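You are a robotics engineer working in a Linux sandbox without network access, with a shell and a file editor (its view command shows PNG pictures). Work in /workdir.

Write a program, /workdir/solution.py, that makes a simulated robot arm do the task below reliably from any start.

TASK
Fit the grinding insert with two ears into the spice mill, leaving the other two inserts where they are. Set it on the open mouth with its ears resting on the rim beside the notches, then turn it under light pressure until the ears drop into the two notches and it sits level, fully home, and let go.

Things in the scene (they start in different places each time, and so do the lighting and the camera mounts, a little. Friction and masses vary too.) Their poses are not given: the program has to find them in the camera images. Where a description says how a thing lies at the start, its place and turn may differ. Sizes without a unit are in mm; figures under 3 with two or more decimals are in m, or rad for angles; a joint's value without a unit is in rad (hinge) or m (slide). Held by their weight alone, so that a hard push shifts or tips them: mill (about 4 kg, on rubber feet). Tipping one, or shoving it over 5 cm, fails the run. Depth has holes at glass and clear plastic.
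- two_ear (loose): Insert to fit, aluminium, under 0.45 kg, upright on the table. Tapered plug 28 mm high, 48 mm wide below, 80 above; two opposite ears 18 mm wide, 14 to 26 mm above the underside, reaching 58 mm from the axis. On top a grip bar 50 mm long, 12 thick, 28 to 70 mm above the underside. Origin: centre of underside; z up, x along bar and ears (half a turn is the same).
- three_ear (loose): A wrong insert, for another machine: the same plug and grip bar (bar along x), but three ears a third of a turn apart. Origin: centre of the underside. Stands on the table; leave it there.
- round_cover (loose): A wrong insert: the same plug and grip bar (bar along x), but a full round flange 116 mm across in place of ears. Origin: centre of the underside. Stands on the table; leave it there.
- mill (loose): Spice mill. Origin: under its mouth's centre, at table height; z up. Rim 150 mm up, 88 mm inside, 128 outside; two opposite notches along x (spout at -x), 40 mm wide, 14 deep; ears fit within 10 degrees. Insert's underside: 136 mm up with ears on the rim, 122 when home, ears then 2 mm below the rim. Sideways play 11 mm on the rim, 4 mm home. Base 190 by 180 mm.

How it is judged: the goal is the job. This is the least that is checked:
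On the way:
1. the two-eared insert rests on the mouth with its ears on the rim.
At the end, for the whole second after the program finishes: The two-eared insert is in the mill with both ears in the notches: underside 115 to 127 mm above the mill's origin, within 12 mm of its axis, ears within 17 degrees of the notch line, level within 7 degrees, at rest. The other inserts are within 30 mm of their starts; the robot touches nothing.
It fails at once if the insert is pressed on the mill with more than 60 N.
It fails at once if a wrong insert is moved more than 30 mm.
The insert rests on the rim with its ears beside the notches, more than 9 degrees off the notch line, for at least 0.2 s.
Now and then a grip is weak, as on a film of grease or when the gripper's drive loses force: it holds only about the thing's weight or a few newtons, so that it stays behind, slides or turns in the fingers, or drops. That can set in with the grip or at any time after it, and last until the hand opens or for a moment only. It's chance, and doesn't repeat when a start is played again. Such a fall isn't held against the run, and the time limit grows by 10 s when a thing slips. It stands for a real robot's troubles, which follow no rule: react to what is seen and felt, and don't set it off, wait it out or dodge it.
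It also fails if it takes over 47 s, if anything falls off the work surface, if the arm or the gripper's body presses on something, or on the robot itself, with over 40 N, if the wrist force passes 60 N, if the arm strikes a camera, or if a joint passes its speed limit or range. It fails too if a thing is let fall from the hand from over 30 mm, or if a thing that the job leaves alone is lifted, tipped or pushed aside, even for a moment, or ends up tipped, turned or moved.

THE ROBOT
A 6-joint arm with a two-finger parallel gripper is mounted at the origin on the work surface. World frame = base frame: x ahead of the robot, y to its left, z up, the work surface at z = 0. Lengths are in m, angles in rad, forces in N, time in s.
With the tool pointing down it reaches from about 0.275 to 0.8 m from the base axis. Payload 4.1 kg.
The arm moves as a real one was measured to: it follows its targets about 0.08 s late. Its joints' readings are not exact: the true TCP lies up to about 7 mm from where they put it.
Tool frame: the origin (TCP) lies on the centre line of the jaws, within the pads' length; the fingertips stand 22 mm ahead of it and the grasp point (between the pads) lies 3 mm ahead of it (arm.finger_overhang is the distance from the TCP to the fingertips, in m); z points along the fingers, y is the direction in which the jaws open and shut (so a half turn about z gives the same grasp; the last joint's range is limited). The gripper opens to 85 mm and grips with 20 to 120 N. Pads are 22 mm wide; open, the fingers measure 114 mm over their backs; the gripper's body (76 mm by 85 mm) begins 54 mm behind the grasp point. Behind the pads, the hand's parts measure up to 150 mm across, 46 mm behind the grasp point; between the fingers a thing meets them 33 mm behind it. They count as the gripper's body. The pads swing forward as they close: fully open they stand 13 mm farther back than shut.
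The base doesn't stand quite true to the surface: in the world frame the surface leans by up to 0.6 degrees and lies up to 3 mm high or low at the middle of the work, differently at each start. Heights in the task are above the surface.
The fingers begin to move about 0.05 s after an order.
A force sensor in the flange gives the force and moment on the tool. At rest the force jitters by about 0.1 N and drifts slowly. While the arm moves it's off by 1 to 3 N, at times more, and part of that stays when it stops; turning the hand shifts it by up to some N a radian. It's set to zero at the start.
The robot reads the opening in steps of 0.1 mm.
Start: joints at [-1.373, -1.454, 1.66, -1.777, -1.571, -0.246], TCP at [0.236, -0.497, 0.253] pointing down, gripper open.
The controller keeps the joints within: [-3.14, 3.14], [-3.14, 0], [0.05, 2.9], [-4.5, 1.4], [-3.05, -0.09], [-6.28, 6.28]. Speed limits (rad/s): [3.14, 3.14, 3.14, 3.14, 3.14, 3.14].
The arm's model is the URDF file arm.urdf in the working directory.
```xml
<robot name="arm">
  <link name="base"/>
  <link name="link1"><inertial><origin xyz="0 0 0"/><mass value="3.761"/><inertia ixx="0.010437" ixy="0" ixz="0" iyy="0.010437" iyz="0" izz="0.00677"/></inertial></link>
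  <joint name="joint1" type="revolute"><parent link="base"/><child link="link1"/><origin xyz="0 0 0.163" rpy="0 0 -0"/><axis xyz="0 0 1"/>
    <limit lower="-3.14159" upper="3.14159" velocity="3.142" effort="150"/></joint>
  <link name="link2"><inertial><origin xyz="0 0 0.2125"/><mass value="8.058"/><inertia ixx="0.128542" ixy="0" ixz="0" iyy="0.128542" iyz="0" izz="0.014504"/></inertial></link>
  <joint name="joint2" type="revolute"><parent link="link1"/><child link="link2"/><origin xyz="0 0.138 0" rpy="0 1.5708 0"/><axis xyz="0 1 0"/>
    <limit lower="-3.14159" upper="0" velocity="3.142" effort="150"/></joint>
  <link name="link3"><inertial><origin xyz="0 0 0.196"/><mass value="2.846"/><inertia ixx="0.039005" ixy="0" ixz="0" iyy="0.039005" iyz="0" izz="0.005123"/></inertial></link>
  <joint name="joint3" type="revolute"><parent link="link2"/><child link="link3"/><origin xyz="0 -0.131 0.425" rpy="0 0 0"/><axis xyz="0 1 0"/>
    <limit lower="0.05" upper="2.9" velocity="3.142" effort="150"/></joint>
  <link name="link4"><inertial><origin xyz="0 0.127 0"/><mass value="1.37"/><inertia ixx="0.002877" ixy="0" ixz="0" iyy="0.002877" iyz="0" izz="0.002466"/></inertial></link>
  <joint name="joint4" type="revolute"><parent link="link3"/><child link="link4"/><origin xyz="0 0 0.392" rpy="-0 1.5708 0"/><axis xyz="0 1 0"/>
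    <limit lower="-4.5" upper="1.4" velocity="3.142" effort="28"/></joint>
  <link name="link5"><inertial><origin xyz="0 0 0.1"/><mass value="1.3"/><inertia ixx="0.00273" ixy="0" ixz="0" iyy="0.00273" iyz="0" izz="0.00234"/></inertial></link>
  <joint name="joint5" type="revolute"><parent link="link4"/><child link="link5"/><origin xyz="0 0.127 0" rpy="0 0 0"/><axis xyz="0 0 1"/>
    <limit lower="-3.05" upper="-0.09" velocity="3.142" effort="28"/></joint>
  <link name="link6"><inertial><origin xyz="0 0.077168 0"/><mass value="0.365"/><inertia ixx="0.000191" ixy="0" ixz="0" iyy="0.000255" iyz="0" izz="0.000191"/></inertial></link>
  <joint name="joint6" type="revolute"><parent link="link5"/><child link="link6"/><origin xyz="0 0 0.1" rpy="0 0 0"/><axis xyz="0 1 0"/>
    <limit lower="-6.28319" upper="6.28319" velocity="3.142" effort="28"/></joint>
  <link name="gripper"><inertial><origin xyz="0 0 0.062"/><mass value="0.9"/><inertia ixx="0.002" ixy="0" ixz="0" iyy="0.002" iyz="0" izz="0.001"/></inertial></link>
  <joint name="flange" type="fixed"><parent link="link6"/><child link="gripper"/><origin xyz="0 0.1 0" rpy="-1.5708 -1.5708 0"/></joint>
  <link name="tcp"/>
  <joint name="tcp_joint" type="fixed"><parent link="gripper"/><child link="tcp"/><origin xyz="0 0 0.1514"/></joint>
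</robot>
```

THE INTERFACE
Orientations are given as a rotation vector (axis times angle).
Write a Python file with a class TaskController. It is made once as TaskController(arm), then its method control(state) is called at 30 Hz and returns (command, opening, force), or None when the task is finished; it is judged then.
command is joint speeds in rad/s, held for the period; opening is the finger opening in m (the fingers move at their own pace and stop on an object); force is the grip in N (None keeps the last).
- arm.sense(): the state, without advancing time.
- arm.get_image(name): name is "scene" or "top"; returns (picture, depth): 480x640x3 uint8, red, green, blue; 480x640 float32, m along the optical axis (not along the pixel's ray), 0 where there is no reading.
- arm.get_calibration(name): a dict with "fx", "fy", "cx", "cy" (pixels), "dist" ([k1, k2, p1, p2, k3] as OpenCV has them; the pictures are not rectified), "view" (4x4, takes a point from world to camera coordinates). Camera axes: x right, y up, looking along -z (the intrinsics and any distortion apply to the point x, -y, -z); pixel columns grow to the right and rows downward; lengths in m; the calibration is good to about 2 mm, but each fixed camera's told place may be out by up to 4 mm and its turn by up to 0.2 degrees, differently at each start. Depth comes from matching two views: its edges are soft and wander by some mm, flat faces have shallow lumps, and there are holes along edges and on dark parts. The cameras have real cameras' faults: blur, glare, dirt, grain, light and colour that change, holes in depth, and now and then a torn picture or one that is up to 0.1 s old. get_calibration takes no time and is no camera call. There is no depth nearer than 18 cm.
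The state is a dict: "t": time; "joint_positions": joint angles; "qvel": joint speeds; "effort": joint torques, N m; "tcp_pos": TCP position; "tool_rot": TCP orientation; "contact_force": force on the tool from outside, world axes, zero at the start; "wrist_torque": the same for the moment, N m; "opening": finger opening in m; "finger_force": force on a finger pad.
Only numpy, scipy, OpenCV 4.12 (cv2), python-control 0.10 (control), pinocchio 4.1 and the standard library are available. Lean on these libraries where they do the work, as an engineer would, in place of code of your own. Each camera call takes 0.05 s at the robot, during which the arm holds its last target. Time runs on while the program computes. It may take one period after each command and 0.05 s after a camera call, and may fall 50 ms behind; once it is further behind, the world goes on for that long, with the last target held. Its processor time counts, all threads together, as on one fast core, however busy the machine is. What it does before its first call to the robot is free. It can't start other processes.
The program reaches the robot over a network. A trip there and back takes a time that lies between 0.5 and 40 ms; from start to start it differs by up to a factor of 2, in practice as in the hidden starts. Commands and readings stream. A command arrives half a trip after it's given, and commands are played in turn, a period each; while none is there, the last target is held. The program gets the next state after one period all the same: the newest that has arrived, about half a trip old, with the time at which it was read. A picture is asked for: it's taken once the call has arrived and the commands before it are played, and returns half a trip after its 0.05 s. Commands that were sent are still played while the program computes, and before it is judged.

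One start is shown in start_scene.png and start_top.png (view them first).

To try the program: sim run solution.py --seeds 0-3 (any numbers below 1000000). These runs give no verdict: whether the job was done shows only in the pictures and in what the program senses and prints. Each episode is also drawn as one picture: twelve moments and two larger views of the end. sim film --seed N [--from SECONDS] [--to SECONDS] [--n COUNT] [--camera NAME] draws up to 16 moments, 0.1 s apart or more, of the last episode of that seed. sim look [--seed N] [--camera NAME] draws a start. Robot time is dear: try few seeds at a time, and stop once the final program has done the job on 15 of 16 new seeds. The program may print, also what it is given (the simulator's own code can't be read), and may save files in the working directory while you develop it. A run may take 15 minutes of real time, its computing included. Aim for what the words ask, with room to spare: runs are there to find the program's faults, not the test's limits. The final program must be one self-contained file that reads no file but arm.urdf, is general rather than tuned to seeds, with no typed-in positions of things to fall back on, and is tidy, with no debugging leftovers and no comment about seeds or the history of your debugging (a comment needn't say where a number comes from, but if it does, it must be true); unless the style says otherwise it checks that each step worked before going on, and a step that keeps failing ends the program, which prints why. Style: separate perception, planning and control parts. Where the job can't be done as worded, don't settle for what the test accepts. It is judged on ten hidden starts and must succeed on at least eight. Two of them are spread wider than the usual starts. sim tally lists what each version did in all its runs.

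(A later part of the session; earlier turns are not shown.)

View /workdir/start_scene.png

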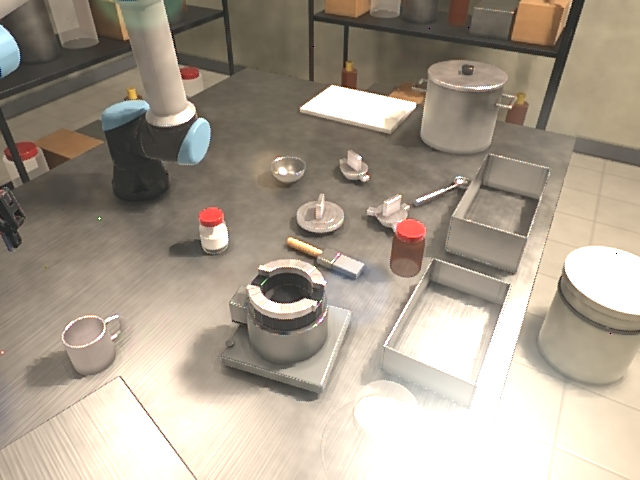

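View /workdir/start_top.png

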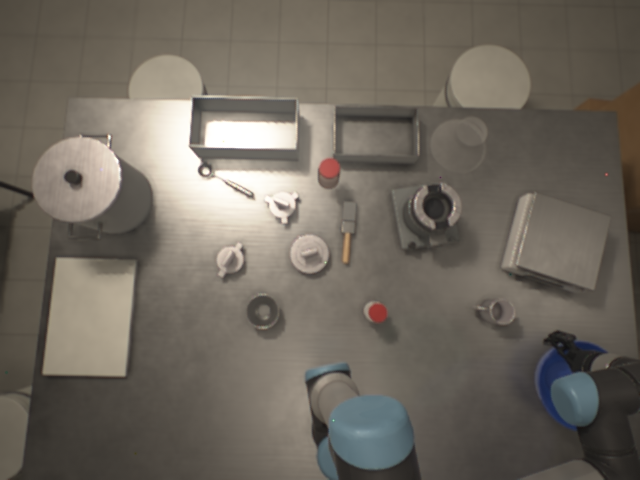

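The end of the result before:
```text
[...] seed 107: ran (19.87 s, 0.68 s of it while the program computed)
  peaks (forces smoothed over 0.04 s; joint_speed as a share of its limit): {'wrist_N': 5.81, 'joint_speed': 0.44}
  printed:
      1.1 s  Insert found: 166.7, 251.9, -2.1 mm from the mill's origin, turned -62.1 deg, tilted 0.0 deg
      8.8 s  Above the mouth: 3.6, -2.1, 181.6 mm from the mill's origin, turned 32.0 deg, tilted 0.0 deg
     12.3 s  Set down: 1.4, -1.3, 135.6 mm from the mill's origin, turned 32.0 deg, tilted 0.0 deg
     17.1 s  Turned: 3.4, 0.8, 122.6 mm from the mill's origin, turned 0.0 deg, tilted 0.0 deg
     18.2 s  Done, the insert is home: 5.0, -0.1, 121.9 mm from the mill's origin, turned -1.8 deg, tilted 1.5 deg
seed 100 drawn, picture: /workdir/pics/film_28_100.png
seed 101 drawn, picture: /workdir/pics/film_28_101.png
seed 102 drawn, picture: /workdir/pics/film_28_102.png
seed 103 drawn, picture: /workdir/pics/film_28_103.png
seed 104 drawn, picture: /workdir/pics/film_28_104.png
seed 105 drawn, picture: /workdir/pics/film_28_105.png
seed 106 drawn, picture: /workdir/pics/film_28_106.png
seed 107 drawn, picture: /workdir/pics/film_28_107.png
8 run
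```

```bash
cd /workdir; sim run solution.py --seeds 108-115
```

```text
seed 108: ran (21.22 s, 0.59 s of it while the program computed)
  peaks (forces smoothed over 0.04 s; joint_speed as a share of its limit): {'wrist_N': 5.22, 'joint_speed': 0.39}
  printed:
      1.1 s  Insert found: -44.2, 488.1, 2.2 mm from the mill's origin, turned 26.1 deg, tilted 0.0 deg
      9.7 s  Above the mouth: 3.5, -0.5, 180.7 mm from the mill's origin, turned -32.0 deg, tilted 0.0 deg
     13.3 s  Set down: -1.4, -0.4, 136.7 mm from the mill's origin, turned -32.0 deg, tilted 0.0 deg
     18.4 s  Turned: -0.9, -0.5, 122.6 mm from the mill's origin, turned 0.0 deg, tilted 0.0 deg
     19.6 s  Done, the insert is home: -0.6, -0.0, 121.9 mm from the mill's origin, turned 0.2 deg, tilted 0.7 deg
seed 109: ran (20.16 s, 0.68 s of it while the program computed)
  peaks (forces smoothed over 0.04 s; joint_speed as a share of its limit): {'wrist_N': 4.96, 'joint_speed': 0.39}
  printed:
      1.1 s  Insert found: -122.0, 312.3, -4.4 mm from the mill's origin, turned 12.5 deg, tilted 0.0 deg
      8.8 s  Above the mouth: 0.8, -4.5, 179.8 mm from the mill's origin, turned -32.0 deg, tilted 0.0 deg
     12.6 s  Set down: 1.6, 0.2, 136.2 mm from the mill's origin, turned -32.0 deg, tilted 0.0 deg
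     17.3 s  Turned: 0.2, -0.1, 122.2 mm from the mill's origin, turned -0.0 deg, tilted 0.0 deg
     18.5 s  Done, the insert is home: 0.2, -0.0, 121.9 mm from the mill's origin, turned 0.7 deg, tilted 0.5 deg
seed 110: ran (31.4 s, 0.87 s of it while the program computed)
  peaks (forces smoothed over 0.04 s; joint_speed as a share of its limit): {'wrist_N': 5.21, 'joint_speed': 0.46}
  printed:
      1.1 s  Insert found: 14.7, 501.5, 0.8 mm from the mill's origin, turned -5.4 deg, tilted 0.0 deg
      6.9 s  Step failed: the grip is weak
     11.0 s  Insert found: 15.3, 504.7, 0.6 mm from the mill's origin, turned -4.6 deg, tilted 2.2 deg
     20.1 s  Above the mouth: 1.0, -2.4, 182.0 mm from the mill's origin, turned -32.0 deg, tilted 0.0 deg
     23.5 s  Set down: 0.2, -0.9, 137.7 mm from the mill's origin, turned -32.0 deg, tilted 0.0 deg
     28.5 s  Turned: 0.4, 1.8, 123.4 mm from the mill's origin, turned 0.0 deg, tilted 0.0 deg
     29.7 s  Done, the insert is home: 1.5, 2.6, 122.6 mm from the mill's origin, turned 0.4 deg, tilted 0.8 deg
seed 111: ran (20.21 s, 0.76 s of it while the program computed)
  peaks (forces smoothed over 0.04 s; joint_speed as a share of its limit): {'wrist_N': 5.9, 'joint_speed': 0.4}
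  printed:
      1.1 s  Insert found: 198.4, 337.4, -2.5 mm from the mill's origin, turned -66.5 deg, tilted 0.0 deg
      9.0 s  Above the mouth: 1.6, -3.3, 180.6 mm from the mill's origin, turned 32.0 deg, tilted 0.0 deg
     12.7 s  Set down: 0.1, -0.4, 136.1 mm from the mill's origin, turned 32.0 deg, tilted 0.0 deg
     17.4 s  Turned: 2.8, -0.6, 122.3 mm from the mill's origin, turned 0.0 deg, tilted 0.0 deg
     18.5 s  Done, the insert is home: 2.2, -0.3, 121.5 mm from the mill's origin, turned -0.2 deg, tilted 1.2 deg
seed 112: ran (21.96 s, 0.53 s of it while the program computed)
  peaks (forces smoothed over 0.04 s; joint_speed as a share of its limit): {'wrist_N': 5.39, 'joint_speed': 0.4}
  printed:
      1.0 s  Insert found: -302.6, 421.4, -1.7 mm from the mill's origin, turned -76.3 deg, tilted 0.0 deg
     10.5 s  Above the mouth: -3.7, 0.9, 180.3 mm from the mill's origin, turned 32.0 deg, tilted 0.0 deg
     14.0 s  Set down: -1.2, 2.5, 136.9 mm from the mill's origin, turned 32.0 deg, tilted 0.0 deg
     19.1 s  Turned: -8.9, -0.2, 124.9 mm from the mill's origin, turned 0.0 deg, tilted 7.9 deg
     20.3 s  Done, the insert is home: -6.3, 1.7, 121.8 mm from the mill's origin, turned 0.7 deg, tilted 1.1 deg
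seed 113: ran (19.74 s, 0.62 s of it while the program computed)
  peaks (forces smoothed over 0.04 s; joint_speed as a share of its limit): {'wrist_N': 6.44, 'joint_speed': 0.46}
  printed:
      1.0 s  Insert found: 120.6, 265.7, 0.9 mm from the mill's origin, turned -60.0 deg, tilted 0.0 deg
      9.1 s  Above the mouth: 4.4, 2.2, 180.7 mm from the mill's origin, turned -32.0 deg, tilted 0.0 deg
     12.6 s  Set down: 1.7, 0.5, 136.5 mm from the mill's origin, turned -32.0 deg, tilted 0.0 deg
     16.9 s  Turned: 3.2, -0.1, 122.9 mm from the mill's origin, turned 0.0 deg, tilted 0.0 deg
     18.1 s  Done, the insert is home: 4.8, -0.2, 121.8 mm from the mill's origin, turned 0.8 deg, tilted 0.4 deg
seed 114: ran (21.55 s, 0.65 s of it while the program computed)
  peaks (forces smoothed over 0.04 s; joint_speed as a share of its limit): {'wrist_N': 5.17, 'joint_speed': 0.4}
  printed:
      1.1 s  Insert found: 107.2, 600.3, -5.2 mm from the mill's origin, turned -8.0 deg, tilted 0.0 deg
     10.8 s  Above the mouth: 2.4, -6.4, 182.0 mm from the mill's origin, turned -32.0 deg, tilted 0.0 deg
     14.3 s  Set down: 0.2, -1.1, 137.2 mm from the mill's origin, turned -32.0 deg, tilted 0.0 deg
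     18.7 s  Turned: -2.1, -0.8, 123.3 mm from the mill's origin, turned 0.0 deg, tilted 0.0 deg
     19.9 s  Done, the insert is home: -2.4, 0.3, 122.6 mm from the mill's origin, turned 0.5 deg, tilted 1.2 deg
seed 115: ran (19.95 s, 0.56 s of it while the program computed)
  peaks (forces smoothed over 0.04 s; joint_speed as a share of its limit): {'wrist_N': 5.09, 'joint_speed': 0.4}
  printed:
      1.0 s  Insert found: 91.3, 267.4, -1.1 mm from the mill's origin, turned -87.3 deg, tilted 0.0 deg
      8.6 s  Above the mouth: 0.3, 0.8, 180.5 mm from the mill's origin, turned 32.0 deg, tilted 0.0 deg
     12.1 s  Set down: 0.5, 0.1, 136.5 mm from the mill's origin, turned 32.0 deg, tilted 0.0 deg
     17.1 s  Turned: -1.0, 2.2, 122.5 mm from the mill's origin, turned 0.0 deg, tilted 0.0 deg
     18.3 s  Done, the insert is home: -1.3, 2.4, 121.8 mm from the mill's origin, turned -0.3 deg, tilted 0.6 deg
seed 108 drawn, picture: /workdir/pics/film_36_108.png
seed 109 drawn, picture: /workdir/pics/film_36_109.png
seed 110 drawn, picture: /workdir/pics/film_36_110.png
seed 111 drawn, picture: /workdir/pics/film_36_111.png
seed 112 drawn, picture: /workdir/pics/film_36_112.png
seed 113 drawn, picture: /workdir/pics/film_36_113.png
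seed 114 drawn, picture: /workdir/pics/film_36_114.png
seed 115 drawn, picture: /workdir/pics/film_36_115.png
8 run
```

```bash
cd /workdir; python3 - <<'E'
import cv2,glob,numpy as np
T=[]
for s in range(100,116):
    im=cv2.imread(glob.glob(f'pics/film_*_{s}.png')[0])
    a=cv2.resize(im[0:225,0:300],(600,450),interpolation=cv2.INTER_CUBIC)[110:380,130:470]; b=im[675:,600:][110:380,130:470]
    t=np.hstack([a,b]); cv2.putText(t,str(s),(5,20),0,.7,(0,255,255),2); T.append(t)
for k in (0,1): cv2.imwrite(f'm{k}.png',cv2.resize(np.vstack([np.hstack(T[i:i+2]) for i in range(8*k,8*k+8,2)]),None,fx=1.3,fy=1.3,interpolation=cv2.INTER_CUBIC))
E
sim tally; python3 -m pyflakes solution.py; awk 'length>120' solution.py; wc -l solution.py
```

View /workdir/m0.png

View /workdir/m1.png

```bash
cd /workdir; sed -n '/- Planning/,$p' solution.py
```

```text
version 1, cap.py: 6 runs, on seeds 0-5; peak wrist force 0 N, highest fall 0 mm, largest shift of a thing to be left alone 0 mm
version 2, dev.py: 3 runs, on seeds 0-2; peak wrist force 8 N, highest fall 0 mm, largest shift of a thing to be left alone 0 mm
version 3, dev.py: 8 runs, on seeds 3-10; peak wrist force 16 N, highest fall 0 mm, largest shift of a thing to be left alone 0 mm
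version 4, inj.py: 3 runs, on seeds 11-13; peak wrist force 6 N, highest fall 129 mm, largest shift of a thing to be left alone 6 mm
version 5, solution.py as it stands: 16 runs, on seeds 100-115; peak wrist force 6 N, highest fall 0 mm, largest shift of a thing to be left alone 0 mm
838 solution.py
```

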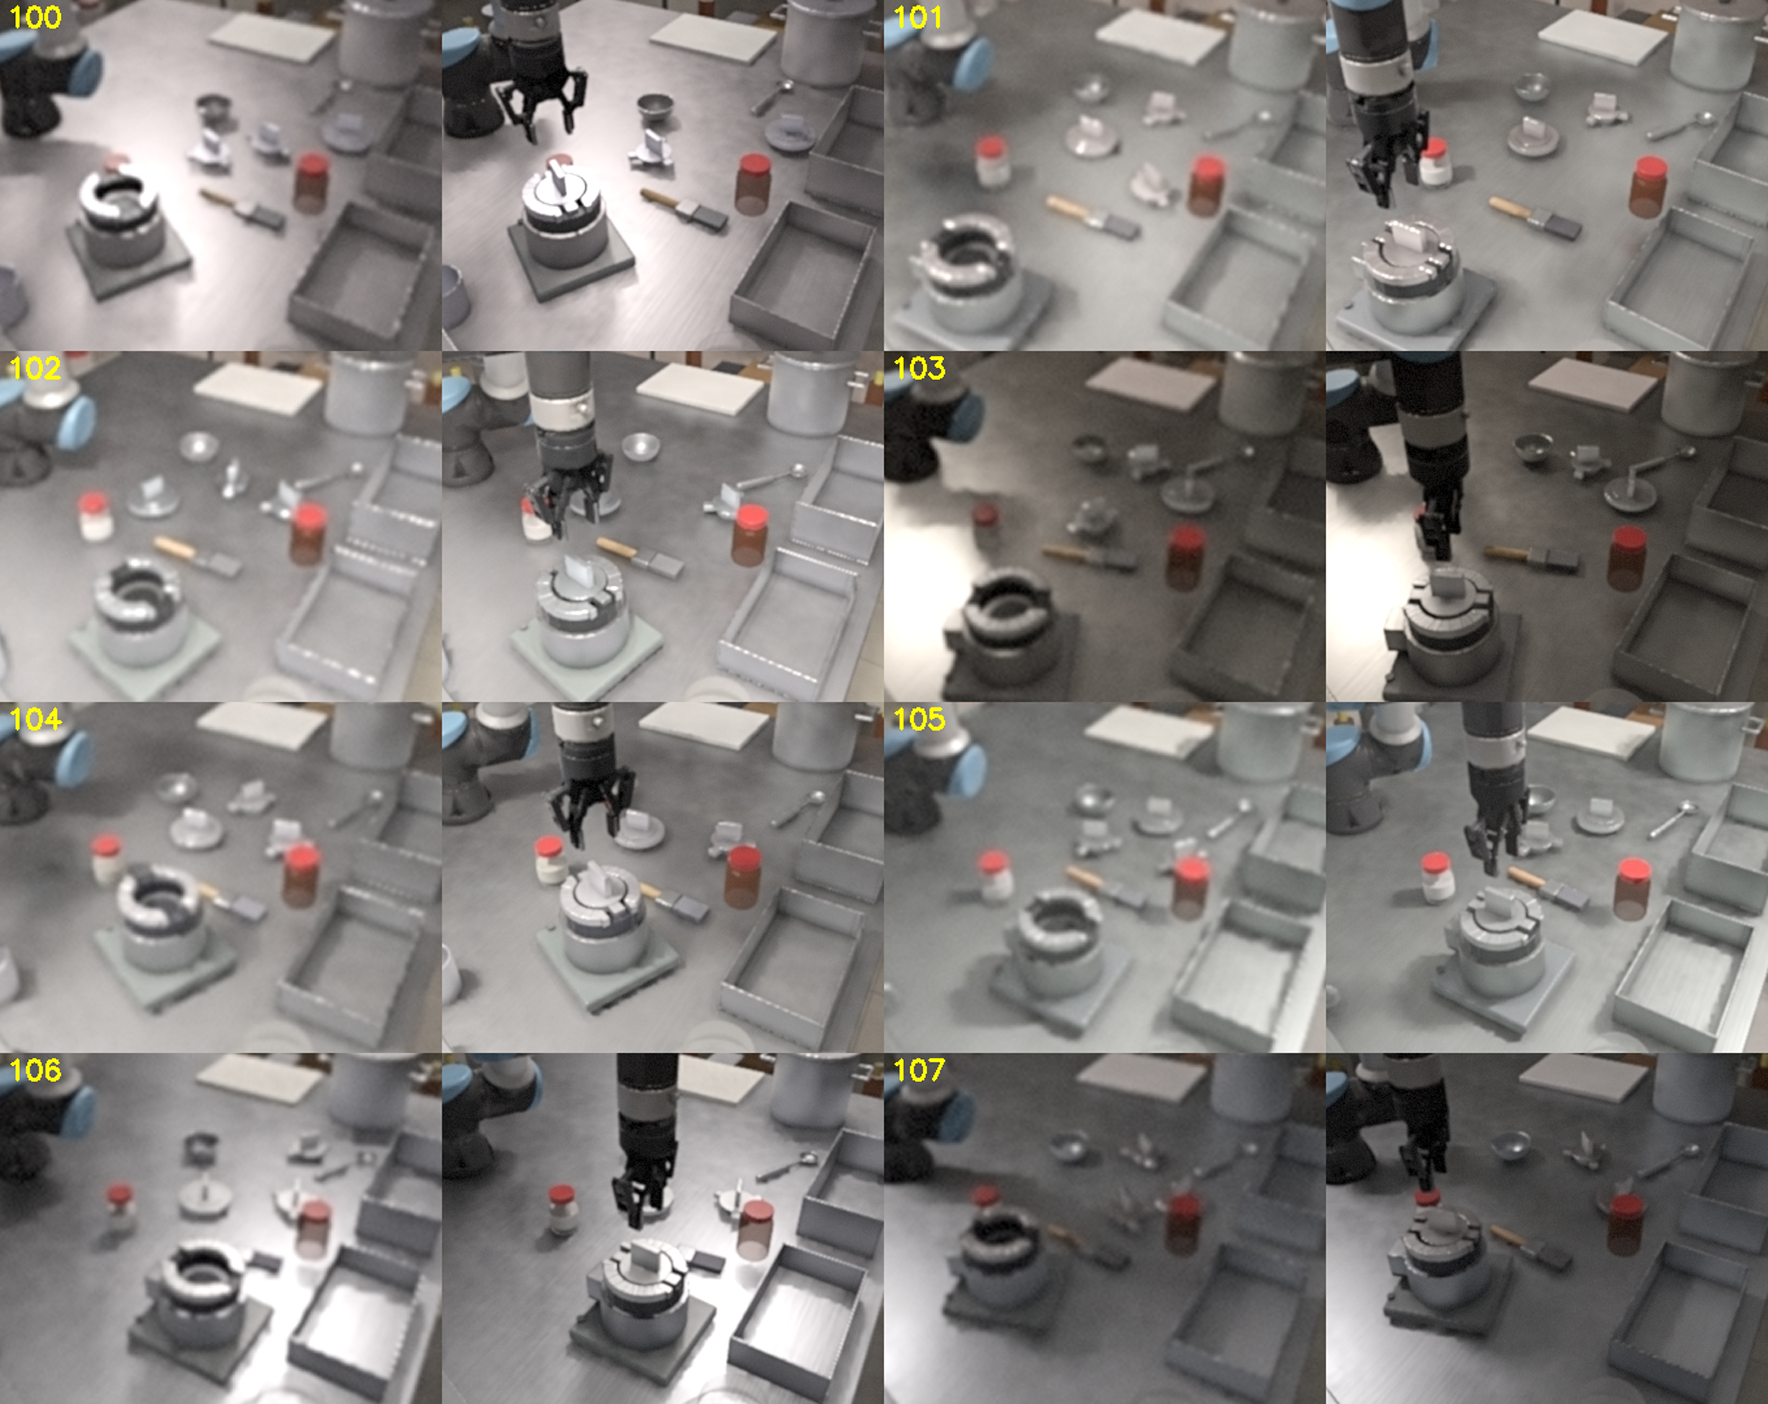

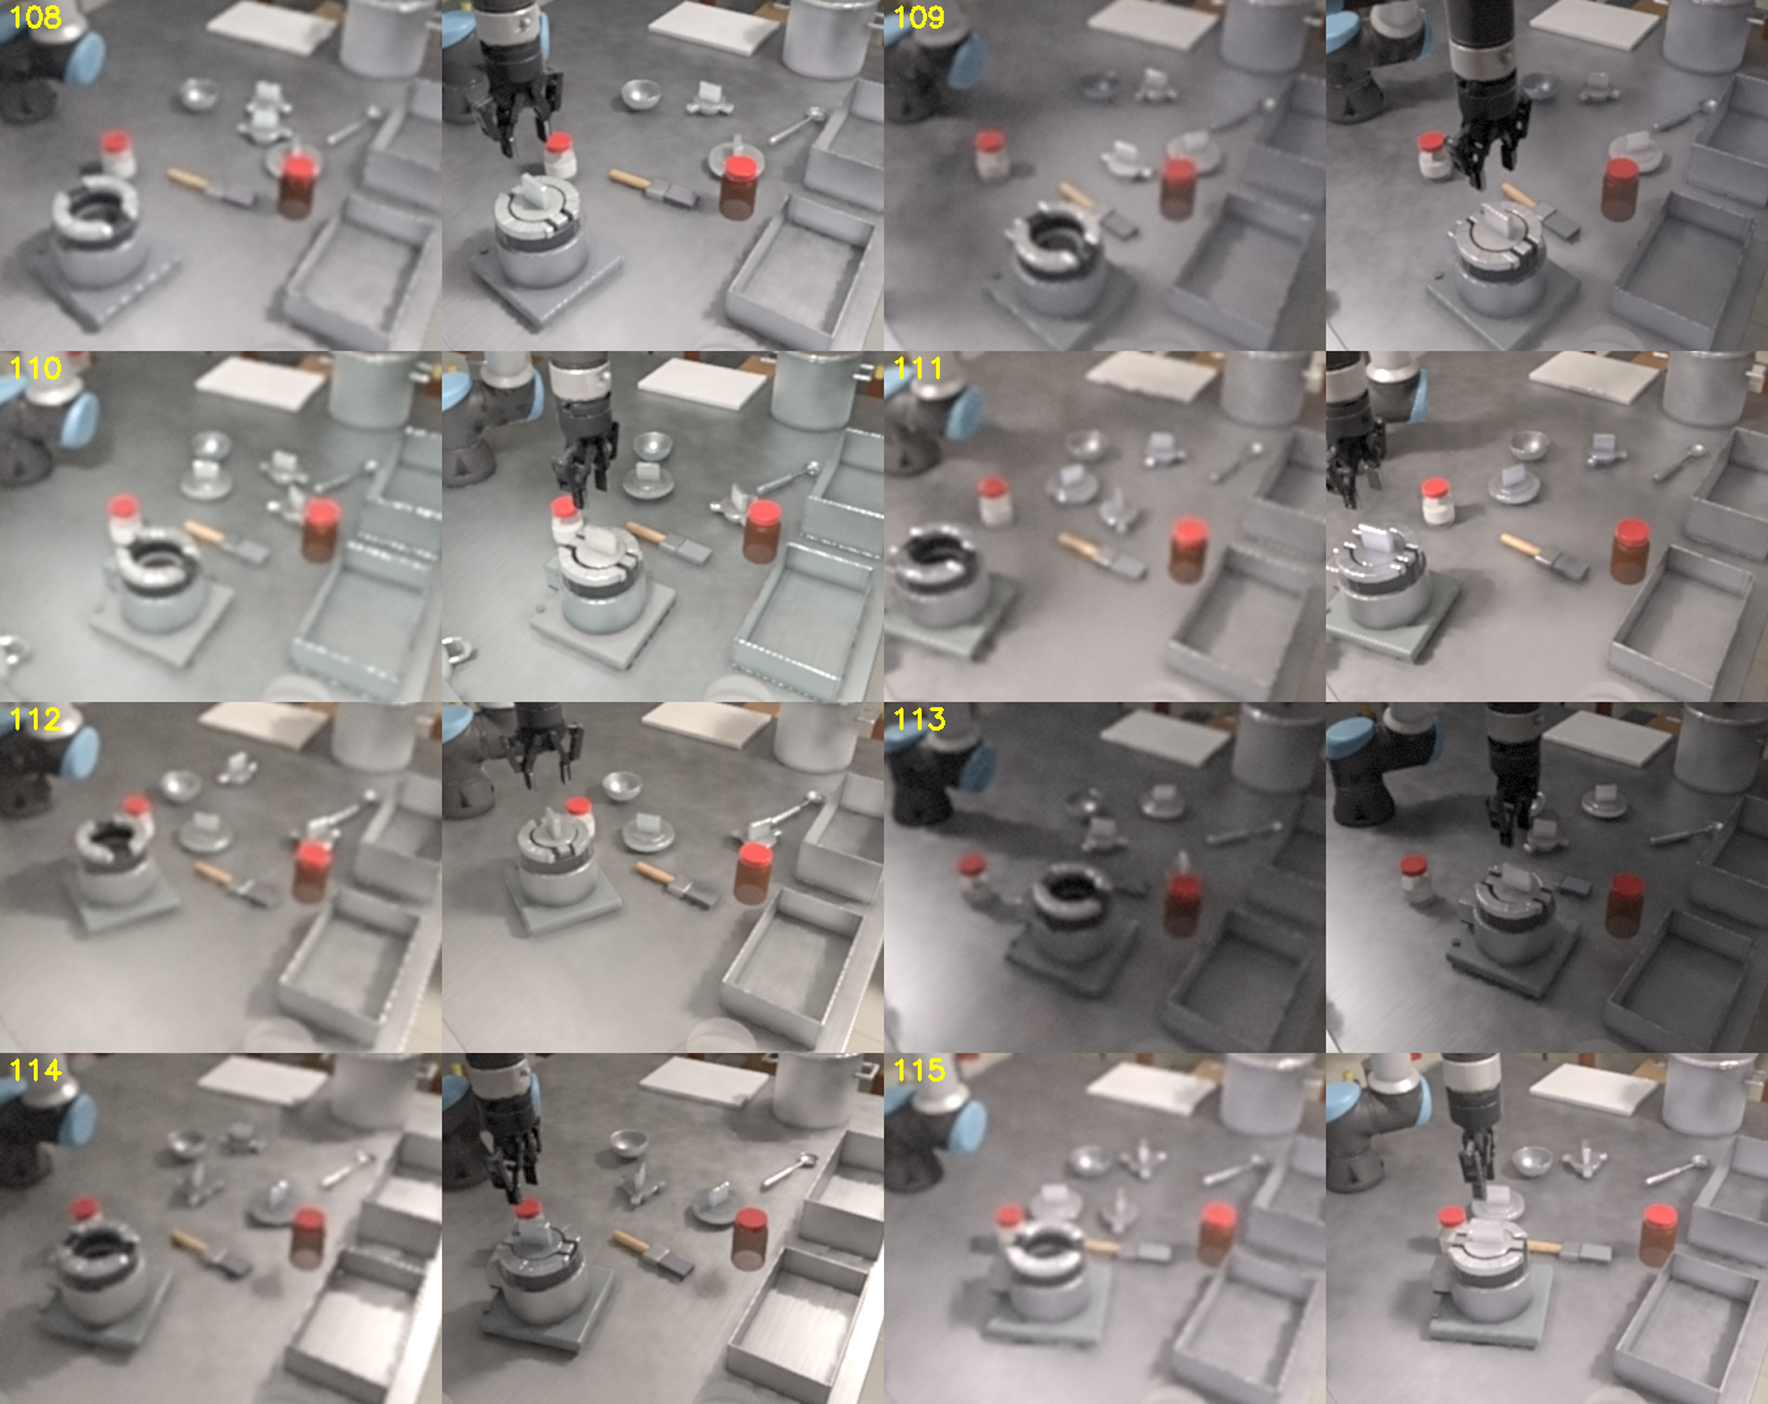

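```text
# -------------------------------------------------------------------------------- Planning
# The "hand" frame is the tool frame turned over, so that it is upright like the insert it holds.

TOOL_TO_HAND = pin.SE3(np.diag([1.0, -1, -1]), np.zeros(3))
GRIP_HEIGHT = 0.060       # TCP above the insert's underside; the fingertips clear the plug by 10 mm
CARRY_HEIGHT = 0.180      # insert's underside above the table, clear of the rim even if it sags
MAX_GRASP_TILT = np.radians(35)
TILT_NOISE = np.radians(3.5)
SET_DOWN_TURN = np.radians(32)
IN_HAND = upright([0, 0, -GRIP_HEIGHT], 0)


def azimuth_of(pose):
    return np.arctan2(pose.translation[1], pose.translation[0])


def wrist_travel(hand, target):
    """How far the last joint turns between two poses, if half a turn counts for nothing."""
    return wrap_half_turn(yaw_of(target) - azimuth_of(target) - yaw_of(hand) + azimuth_of(hand))


def nearest_twin(hand, target):
    """The target or its half-turned twin, whichever the wrist reaches sooner."""
    yaw = yaw_of(hand) + azimuth_of(target) - azimuth_of(hand) + wrist_travel(hand, target)
    return target if np.cos(yaw - yaw_of(target)) > 0 else target * upright([0, 0, 0], np.pi)


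def at_height(pose, z):
    return displaced(pose, UP * (z - pose.translation[2]))


def levelled(pose):
    """The pose with a tilt that is within the measuring error taken out."""
    return upright(pose.translation, yaw_of(pose)) if tilt_of(pose) < TILT_NOISE else pose


def pose_in_hand(hand, seen):
    """The insert's pose in the hand. Between flat pads it can only swing about the jaws' axis."""
    pose = hand.actInv(seen)
    swing = np.arctan2(pose.rotation[0, 2], pose.rotation[2, 2])
    return pin.SE3(pin.rpy.rpyToMatrix(0.0, swing if abs(swing) > TILT_NOISE else 0.0, 0.0), pose.translation)


def is_home(insert, mill):
    pose = mill.actInv(insert)
    return (abs(pose.translation[2] - HOME) < 0.004 and np.linalg.norm(pose.translation[:2]) < 0.009
            and abs(wrap_half_turn(yaw_of(pose))) < np.radians(14) and tilt_of(pose) < np.radians(4.5))


def is_on_rim(insert, mill):
    pose = mill.actInv(insert)
    return (abs(pose.translation[2] - ON_RIM) < 0.006 and np.linalg.norm(pose.translation[:2]) < 0.014
            and abs(wrap_half_turn(yaw_of(pose))) > np.radians(15) and tilt_of(pose) < np.radians(7))


def plan_grasp(hand, insert):
    return nearest_twin(hand, levelled(insert) * IN_HAND.inverse())


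def plan_hover(hand, mill):
    """The insert's pose above the mouth, with its ears beside the notches."""
    options = [mill * upright([0, 0, CARRY_HEIGHT], side * SET_DOWN_TURN) for side in (-1, 1)]
    return nearest_twin(hand, min(options, key=lambda pose: abs(wrist_travel(hand, pose))))


def plan_path(poses, speed, acceleration):
    """One pose per period through the given ones, swinging around the base.

    Each leg is a minimum-jerk move. It starts before the last has ended, which rounds the corners.
    """
    angles = Rotation.from_matrix([pose.rotation for pose in poses]).as_euler("ZYX")
    azimuth = np.array([azimuth_of(pose) for pose in poses])
    angles[:, 0] = np.unwrap(angles[:, 0] - azimuth)
    position = np.array([pose.translation for pose in poses])
    knots = np.c_[np.hypot(*position[:, :2].T), azimuth, position[:, 2], angles]
    legs = np.diff(knots, axis=0)
    radius = np.maximum(knots[1:, 0], knots[:-1, 0])
    length = np.linalg.norm([legs[:, 0], legs[:, 1] * radius, legs[:, 2]], axis=0)
    length = np.maximum(length, 0.3 * np.linalg.norm(legs[:, 3:], axis=1))
    durations = np.maximum(1.875 * length / speed, np.sqrt(5.8 * length / acceleration)).clip(2 * DT)
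    overlaps = 0.35 * np.minimum(durations[1:], durations[:-1])
    starts = np.r_[0, np.cumsum(durations[:-1] - overlaps)]
    for time in np.arange(DT, starts[-1] + durations[-1] + DT, DT):
        s = np.clip((time - starts) / durations, 0, 1)
        r, a, z, turn, pitch, roll = knots[0] + (s ** 3 * (10 - 15 * s + 6 * s ** 2)) @ legs
        yield pin.SE3(pin.rpy.rpyToMatrix(roll, pitch, turn + a), np.array([r * np.cos(a), r * np.sin(a), z]))


# --------------------------------------------------------------------------------- Control
# Moves are generators that yield one command per period.

class Robot:
    """Streams hand poses to the joints and keeps the latest readings."""

    JOINT_SPEED = 2.5
    JOINT_MARGIN = 0.02
    GRIP = 100.0
    OPEN = 0.050
    SENSOR_TO_PLUG = 0.19

    def __init__(self):
        self.model = pin.buildModelFromUrdf("arm.urdf")
        self.data = self.model.createData()
        self.tcp = self.model.getFrameId("tcp")
        self.state = None
        self.joints = None            # the target that the commands so far add up to
        self.hand = None              # the hand's pose at that target
        self.speeds = np.zeros(6)
        self.opening = self.OPEN
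        self.gripping = False
        self.wrenches = deque(maxlen=5)
        self.zero = np.zeros(6)

    def update(self, state):
        self.state = state
        self.wrenches.append(np.r_[state["contact_force"], state["wrist_torque"]])
        if self.joints is None:
            self.joints = np.array(state["joint_positions"], float)
            self.hand = self.tool_at(self.joints) * TOOL_TO_HAND

    @property
    def wrench(self):
        return self.wrenches[-1] - self.zero

    @property
    def side_load(self):
        """The horizontal force on the plug, from the moments, which drift less than the forces."""
        return np.array([-self.wrench[4], self.wrench[3]]) / self.SENSOR_TO_PLUG

    @property
    def bar_between_fingers(self):
        return abs(self.state["opening"] - BAR_THICKNESS) < 0.005

    def tool_at(self, joints):
        pin.framesForwardKinematics(self.model, self.data, joints)
        return self.data.oMf[self.tcp].copy()

    def solve(self, hand):
        joints, tool = self.joints, hand * TOOL_TO_HAND
        for _ in range(10):
            error = pin.log6(self.tool_at(joints).actInv(tool)).vector
            if np.linalg.norm(error) < 1e-6:
                if (np.all(joints > self.model.lowerPositionLimit + self.JOINT_MARGIN)
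                        and np.all(joints < self.model.upperPositionLimit - self.JOINT_MARGIN)):
                    return joints
                break
            jacobian = pin.computeFrameJacobian(self.model, self.data, joints, self.tcp)
            joints = joints + np.linalg.lstsq(jacobian, error, rcond=1e-3)[0]
        raise StepFailed("the pose is out of the arm's reach")

    def drive(self, speeds):
        self.speeds = speeds
        self.joints = self.joints + speeds * DT
        self.hand = self.tool_at(self.joints) * TOOL_TO_HAND
        yield speeds, self.opening, self.GRIP

    def step(self, hand):
        """Goes to a nearby pose, in one period if the joints' speed allows."""
        change = self.solve(hand) - self.joints
        periods = max(1, int(np.ceil(abs(change).max() / (self.JOINT_SPEED * DT))))
        for _ in range(periods):
            yield from self.drive(change / (periods * DT))
        if self.gripping and not self.bar_between_fingers:
            self.gripping = False
            for speeds in np.linspace(self.speeds, 0, 8)[1:]:
                yield from self.drive(speeds)
            raise StepFailed("the insert slipped out of the fingers")

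    def pause(self, seconds):
        for _ in range(round(seconds / DT)):
            yield from self.step(self.hand)

    def tare(self):
        yield from self.pause(0.3)
        self.zero = np.mean(self.wrenches, axis=0)

    def move(self, *poses, speed=0.7, acceleration=2.0):
        for pose in plan_path([self.hand, *poses], speed, acceleration):
            yield from self.step(pose)

    def approach(self, pose, speed):
        """A slow move that ends early if something resists; returns whether it arrived."""
        start, resting = self.hand, np.mean(self.wrenches, axis=0)[:3]
        travel = pin.log6(start.actInv(pose))
        length = max(np.linalg.norm(travel.linear), 0.1 * np.linalg.norm(travel.angular))
        for share in np.linspace(0, 1, int(length / (speed * DT)) + 2)[1:]:
            yield from self.step(start * pin.exp6(travel * share))
            push = self.wrenches[-1][:3] - resting
            if push[2] > 7 or np.linalg.norm(push) > 15:
                return False
        return True

    def grip(self):
        self.opening = 0.0
        yield from self.pause(0.6)
        if not self.bar_between_fingers:
            raise StepFailed("the fingers did not close on the bar")
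        if self.state["finger_force"] < 0.5 * self.GRIP:
            raise StepFailed("the grip is weak")
        self.gripping = True

    def release(self):
        self.gripping, self.opening = False, self.OPEN
        yield from self.pause(0.45)


class Seating:
    """Force-guided moves of the held insert, whose pose in the hand is known."""

    PRESS = 7.0
    PRESS_GAIN = 0.0008       # m/s per N
    SIDE_GAIN = 0.0015        # m/s per N
    SIDE_DEADBAND = 3.0
    MAX_FORCE = 30.0
    STOP_TWIST = 0.4          # N m, more than friction on the rim gives
    TURN_SPEED = np.radians(16)

    def __init__(self, robot):
        self.robot = robot
        self.in_hand = IN_HAND

    @property
    def insert(self):
        return self.robot.hand * self.in_hand

    @property
    def height(self):
        return self.insert.translation[2]

    def approach(self, insert, speed):
        return (yield from self.robot.approach(insert * self.in_hand.inverse(), speed))

    def press(self, turn_speed=0.0):
        """One period of pressing down lightly, giving way to side loads, and turning."""
        wrench, side = self.robot.wrench, self.robot.side_load
        if np.linalg.norm(wrench[:3]) > self.MAX_FORCE:
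            raise StepFailed("the insert jams on the mill")
        load = max(np.linalg.norm(side), self.SIDE_DEADBAND)
        sideways = side / load * min(self.SIDE_GAIN * (load - self.SIDE_DEADBAND), 0.008)
        vertical = np.clip(self.PRESS_GAIN * (wrench[2] - self.PRESS), -0.008, 0.015)
        target = displaced(self.insert, np.r_[sideways, vertical] * DT, UP * turn_speed * DT)
        yield from self.robot.step(target * self.in_hand.inverse())

    def press_until_borne(self, travel):
        """Presses until the insert is borne and has stopped sinking."""
        floor = self.height - travel
        recent = deque(maxlen=round(0.5 / DT))
        for _ in range(round(9 / DT)):
            yield from self.press()
            recent.append((self.height, self.robot.wrench[2]))
            heights, forces = np.array(recent).T
            if len(recent) == recent.maxlen and forces.min() > 0.5 * self.PRESS and np.ptp(heights) < 0.0006:
                return
            if self.height < floor:
                break
        raise StepFailed("the insert does not come to rest on the mill")

    def turn_to(self, yaw):
        """Turns the ears to a line under light pressure, stopping early if they meet a wall."""
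        angle = wrap_half_turn(yaw - yaw_of(self.insert))
        periods = int(abs(angle) / (self.TURN_SPEED * DT)) + 1
        for _ in range(periods):
            if -np.sign(angle) * self.robot.wrench[5] > self.STOP_TWIST:
                return
            yield from self.press(angle / (periods * DT))


# ------------------------------------------------------------------------------------ Task

class TaskController:
    ATTEMPTS = 4
    LOOKS = 3

    def __init__(self, arm):
        self.robot = Robot()
        self.eyes = Perception(arm)
        self.parked = None
        self.has_rested_on_rim = False
        self.steps = self.run()

    def control(self, state):
        self.robot.update(state)
        return next(self.steps, None)

    def report(self, text, insert=None):
        if insert is not None:
            pose = self.eyes.mill.actInv(insert)
            x, y, z = pose.translation * 1000
            text += (f": {x:.1f}, {y:.1f}, {z:.1f} mm from the mill's origin, "
                     f"turned {np.degrees(wrap_half_turn(yaw_of(pose))):.1f} deg, "
                     f"tilted {np.degrees(tilt_of(pose)):.1f} deg")
        print(f"{self.robot.state['t']:5.1f} s  {text}")

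    def run(self):
        self.parked = self.robot.hand
        try:
            yield from self.fit_insert()
        except StepFailed as failure:
            self.report(f"Giving up: {failure}")

    def fit_insert(self):
        insert = yield from self.look(self.eyes.survey)
        for _ in range(self.ATTEMPTS):
            try:
                if not self.robot.gripping:
                    yield from self.pick(insert)
                hover = plan_hover(self.robot.hand, self.eyes.mill)
                yield from self.carry(hover)
                seating = Seating(self.robot)
                yield from self.set_on_rim(seating, hover)
                yield from self.turn_home(seating)
                insert = yield from self.let_go(seating.insert)
            except StepFailed as failure:
                self.report(f"Step failed: {failure}")
                if self.robot.gripping:
                    continue
                insert = None
            if insert is None or not is_home(insert, self.eyes.mill):
                yield from self.park()
                insert = yield from self.look(self.eyes.insert_anywhere)
            if self.has_rested_on_rim and is_home(insert, self.eyes.mill):
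                self.report("Done, the insert is home", insert)
                return
            if tilt_of(insert) > MAX_GRASP_TILT:
                raise StepFailed("the insert has tipped over, and the hand cannot take it by the bar")
        raise StepFailed(f"the insert is not home after {self.ATTEMPTS} attempts")

    def look(self, search):
        for _ in range(self.LOOKS):
            try:
                insert = search()
            except StepFailed as failure:
                reason = failure
                yield from self.robot.pause(0.2)
            else:
                yield from self.robot.pause(DT)
                self.report("Insert found", insert)
                return insert
        raise reason

    def raised(self, hand):
        """The hand's pose at the height for travelling, or where it is if that is higher."""
        travel = self.eyes.mill.translation[2] + CARRY_HEIGHT + GRIP_HEIGHT
        return at_height(hand, max(travel, hand.translation[2]))

    def park(self):
        """Takes the empty hand out of the top camera's way, high enough to pass an insert on the rim."""
        robot = self.robot
        yield from robot.release()
        clear = displaced(self.raised(robot.hand), UP * 0.03)
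        parked = nearest_twin(robot.hand, self.parked)
        yield from robot.move(clear)
        yield from robot.move(at_height(parked, clear.translation[2]), speed=0.9)
        yield from robot.pause(0.15)

    def pick(self, insert):
        robot = self.robot
        grasp = plan_grasp(robot.hand, insert)
        ready = grasp * upright([0, 0, 0.055], 0)
        yield from robot.move(displaced(self.raised(ready), UP * 0.015), ready)
        yield from robot.pause(0.15)
        if not (yield from robot.approach(grasp, speed=0.03)):
            raise StepFailed("the fingers met something on the way down to the bar")
        yield from robot.pause(0.1)
        yield from robot.grip()

    def check_hold(self, seating, step):
        """Looks how the insert sits in the hand and returns its pose; if unseen, the pose last known."""
        seen = self.eyes.insert_at_mill(seating.insert)
        if seen is not None:
            seating.in_hand = pose_in_hand(self.robot.hand, seen)
        yield from self.robot.pause(DT)
        self.report(step if seen is not None else step + " (not seen, going by touch)", seating.insert)
        return seating.insert

    def carry(self, hover):
        robot = self.robot
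        yield from robot.move(self.raised(robot.hand), hover * IN_HAND.inverse(), speed=0.5, acceleration=1.2)
        yield from robot.tare()

    def set_on_rim(self, seating, hover):
        mill = self.eyes.mill
        yield from self.check_hold(seating, "Above the mouth")
        rim = mill.translation[2] + ON_RIM
        if (yield from seating.approach(at_height(hover, rim + 0.025), speed=0.03)):
            yield from seating.approach(at_height(hover, rim + 0.005), speed=0.018)
        yield from seating.press_until_borne(travel=0.050)
        insert = yield from self.check_hold(seating, "Set down")
        if not is_on_rim(insert, mill):
            raise StepFailed("the ears are not resting on the rim")
        self.has_rested_on_rim = True

    def turn_home(self, seating):
        """Turns the ears to the notches and follows them down; tries to either side if they stay up."""
        mill = self.eyes.mill
        for aside in np.radians([0, 9, -9]):
            yield from seating.turn_to(yaw_of(mill) + aside)
            yield from seating.press_until_borne(travel=0.040)
            insert = yield from self.check_hold(seating, "Turned")
            if mill.actInv(insert).translation[2] < (HOME + ON_RIM) / 2:
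                return
        raise StepFailed("the ears did not drop into the notches")

    def let_go(self, expected):
        """Opens and lifts the hand; returns the insert's pose as the scene camera then sees it, or None."""
        yield from self.robot.release()
        yield from self.robot.move(self.robot.hand * upright([0, 0, 0.090], 0), speed=0.3)
        yield from self.robot.pause(0.15)
        return self.eyes.insert_at_mill(expected)
```

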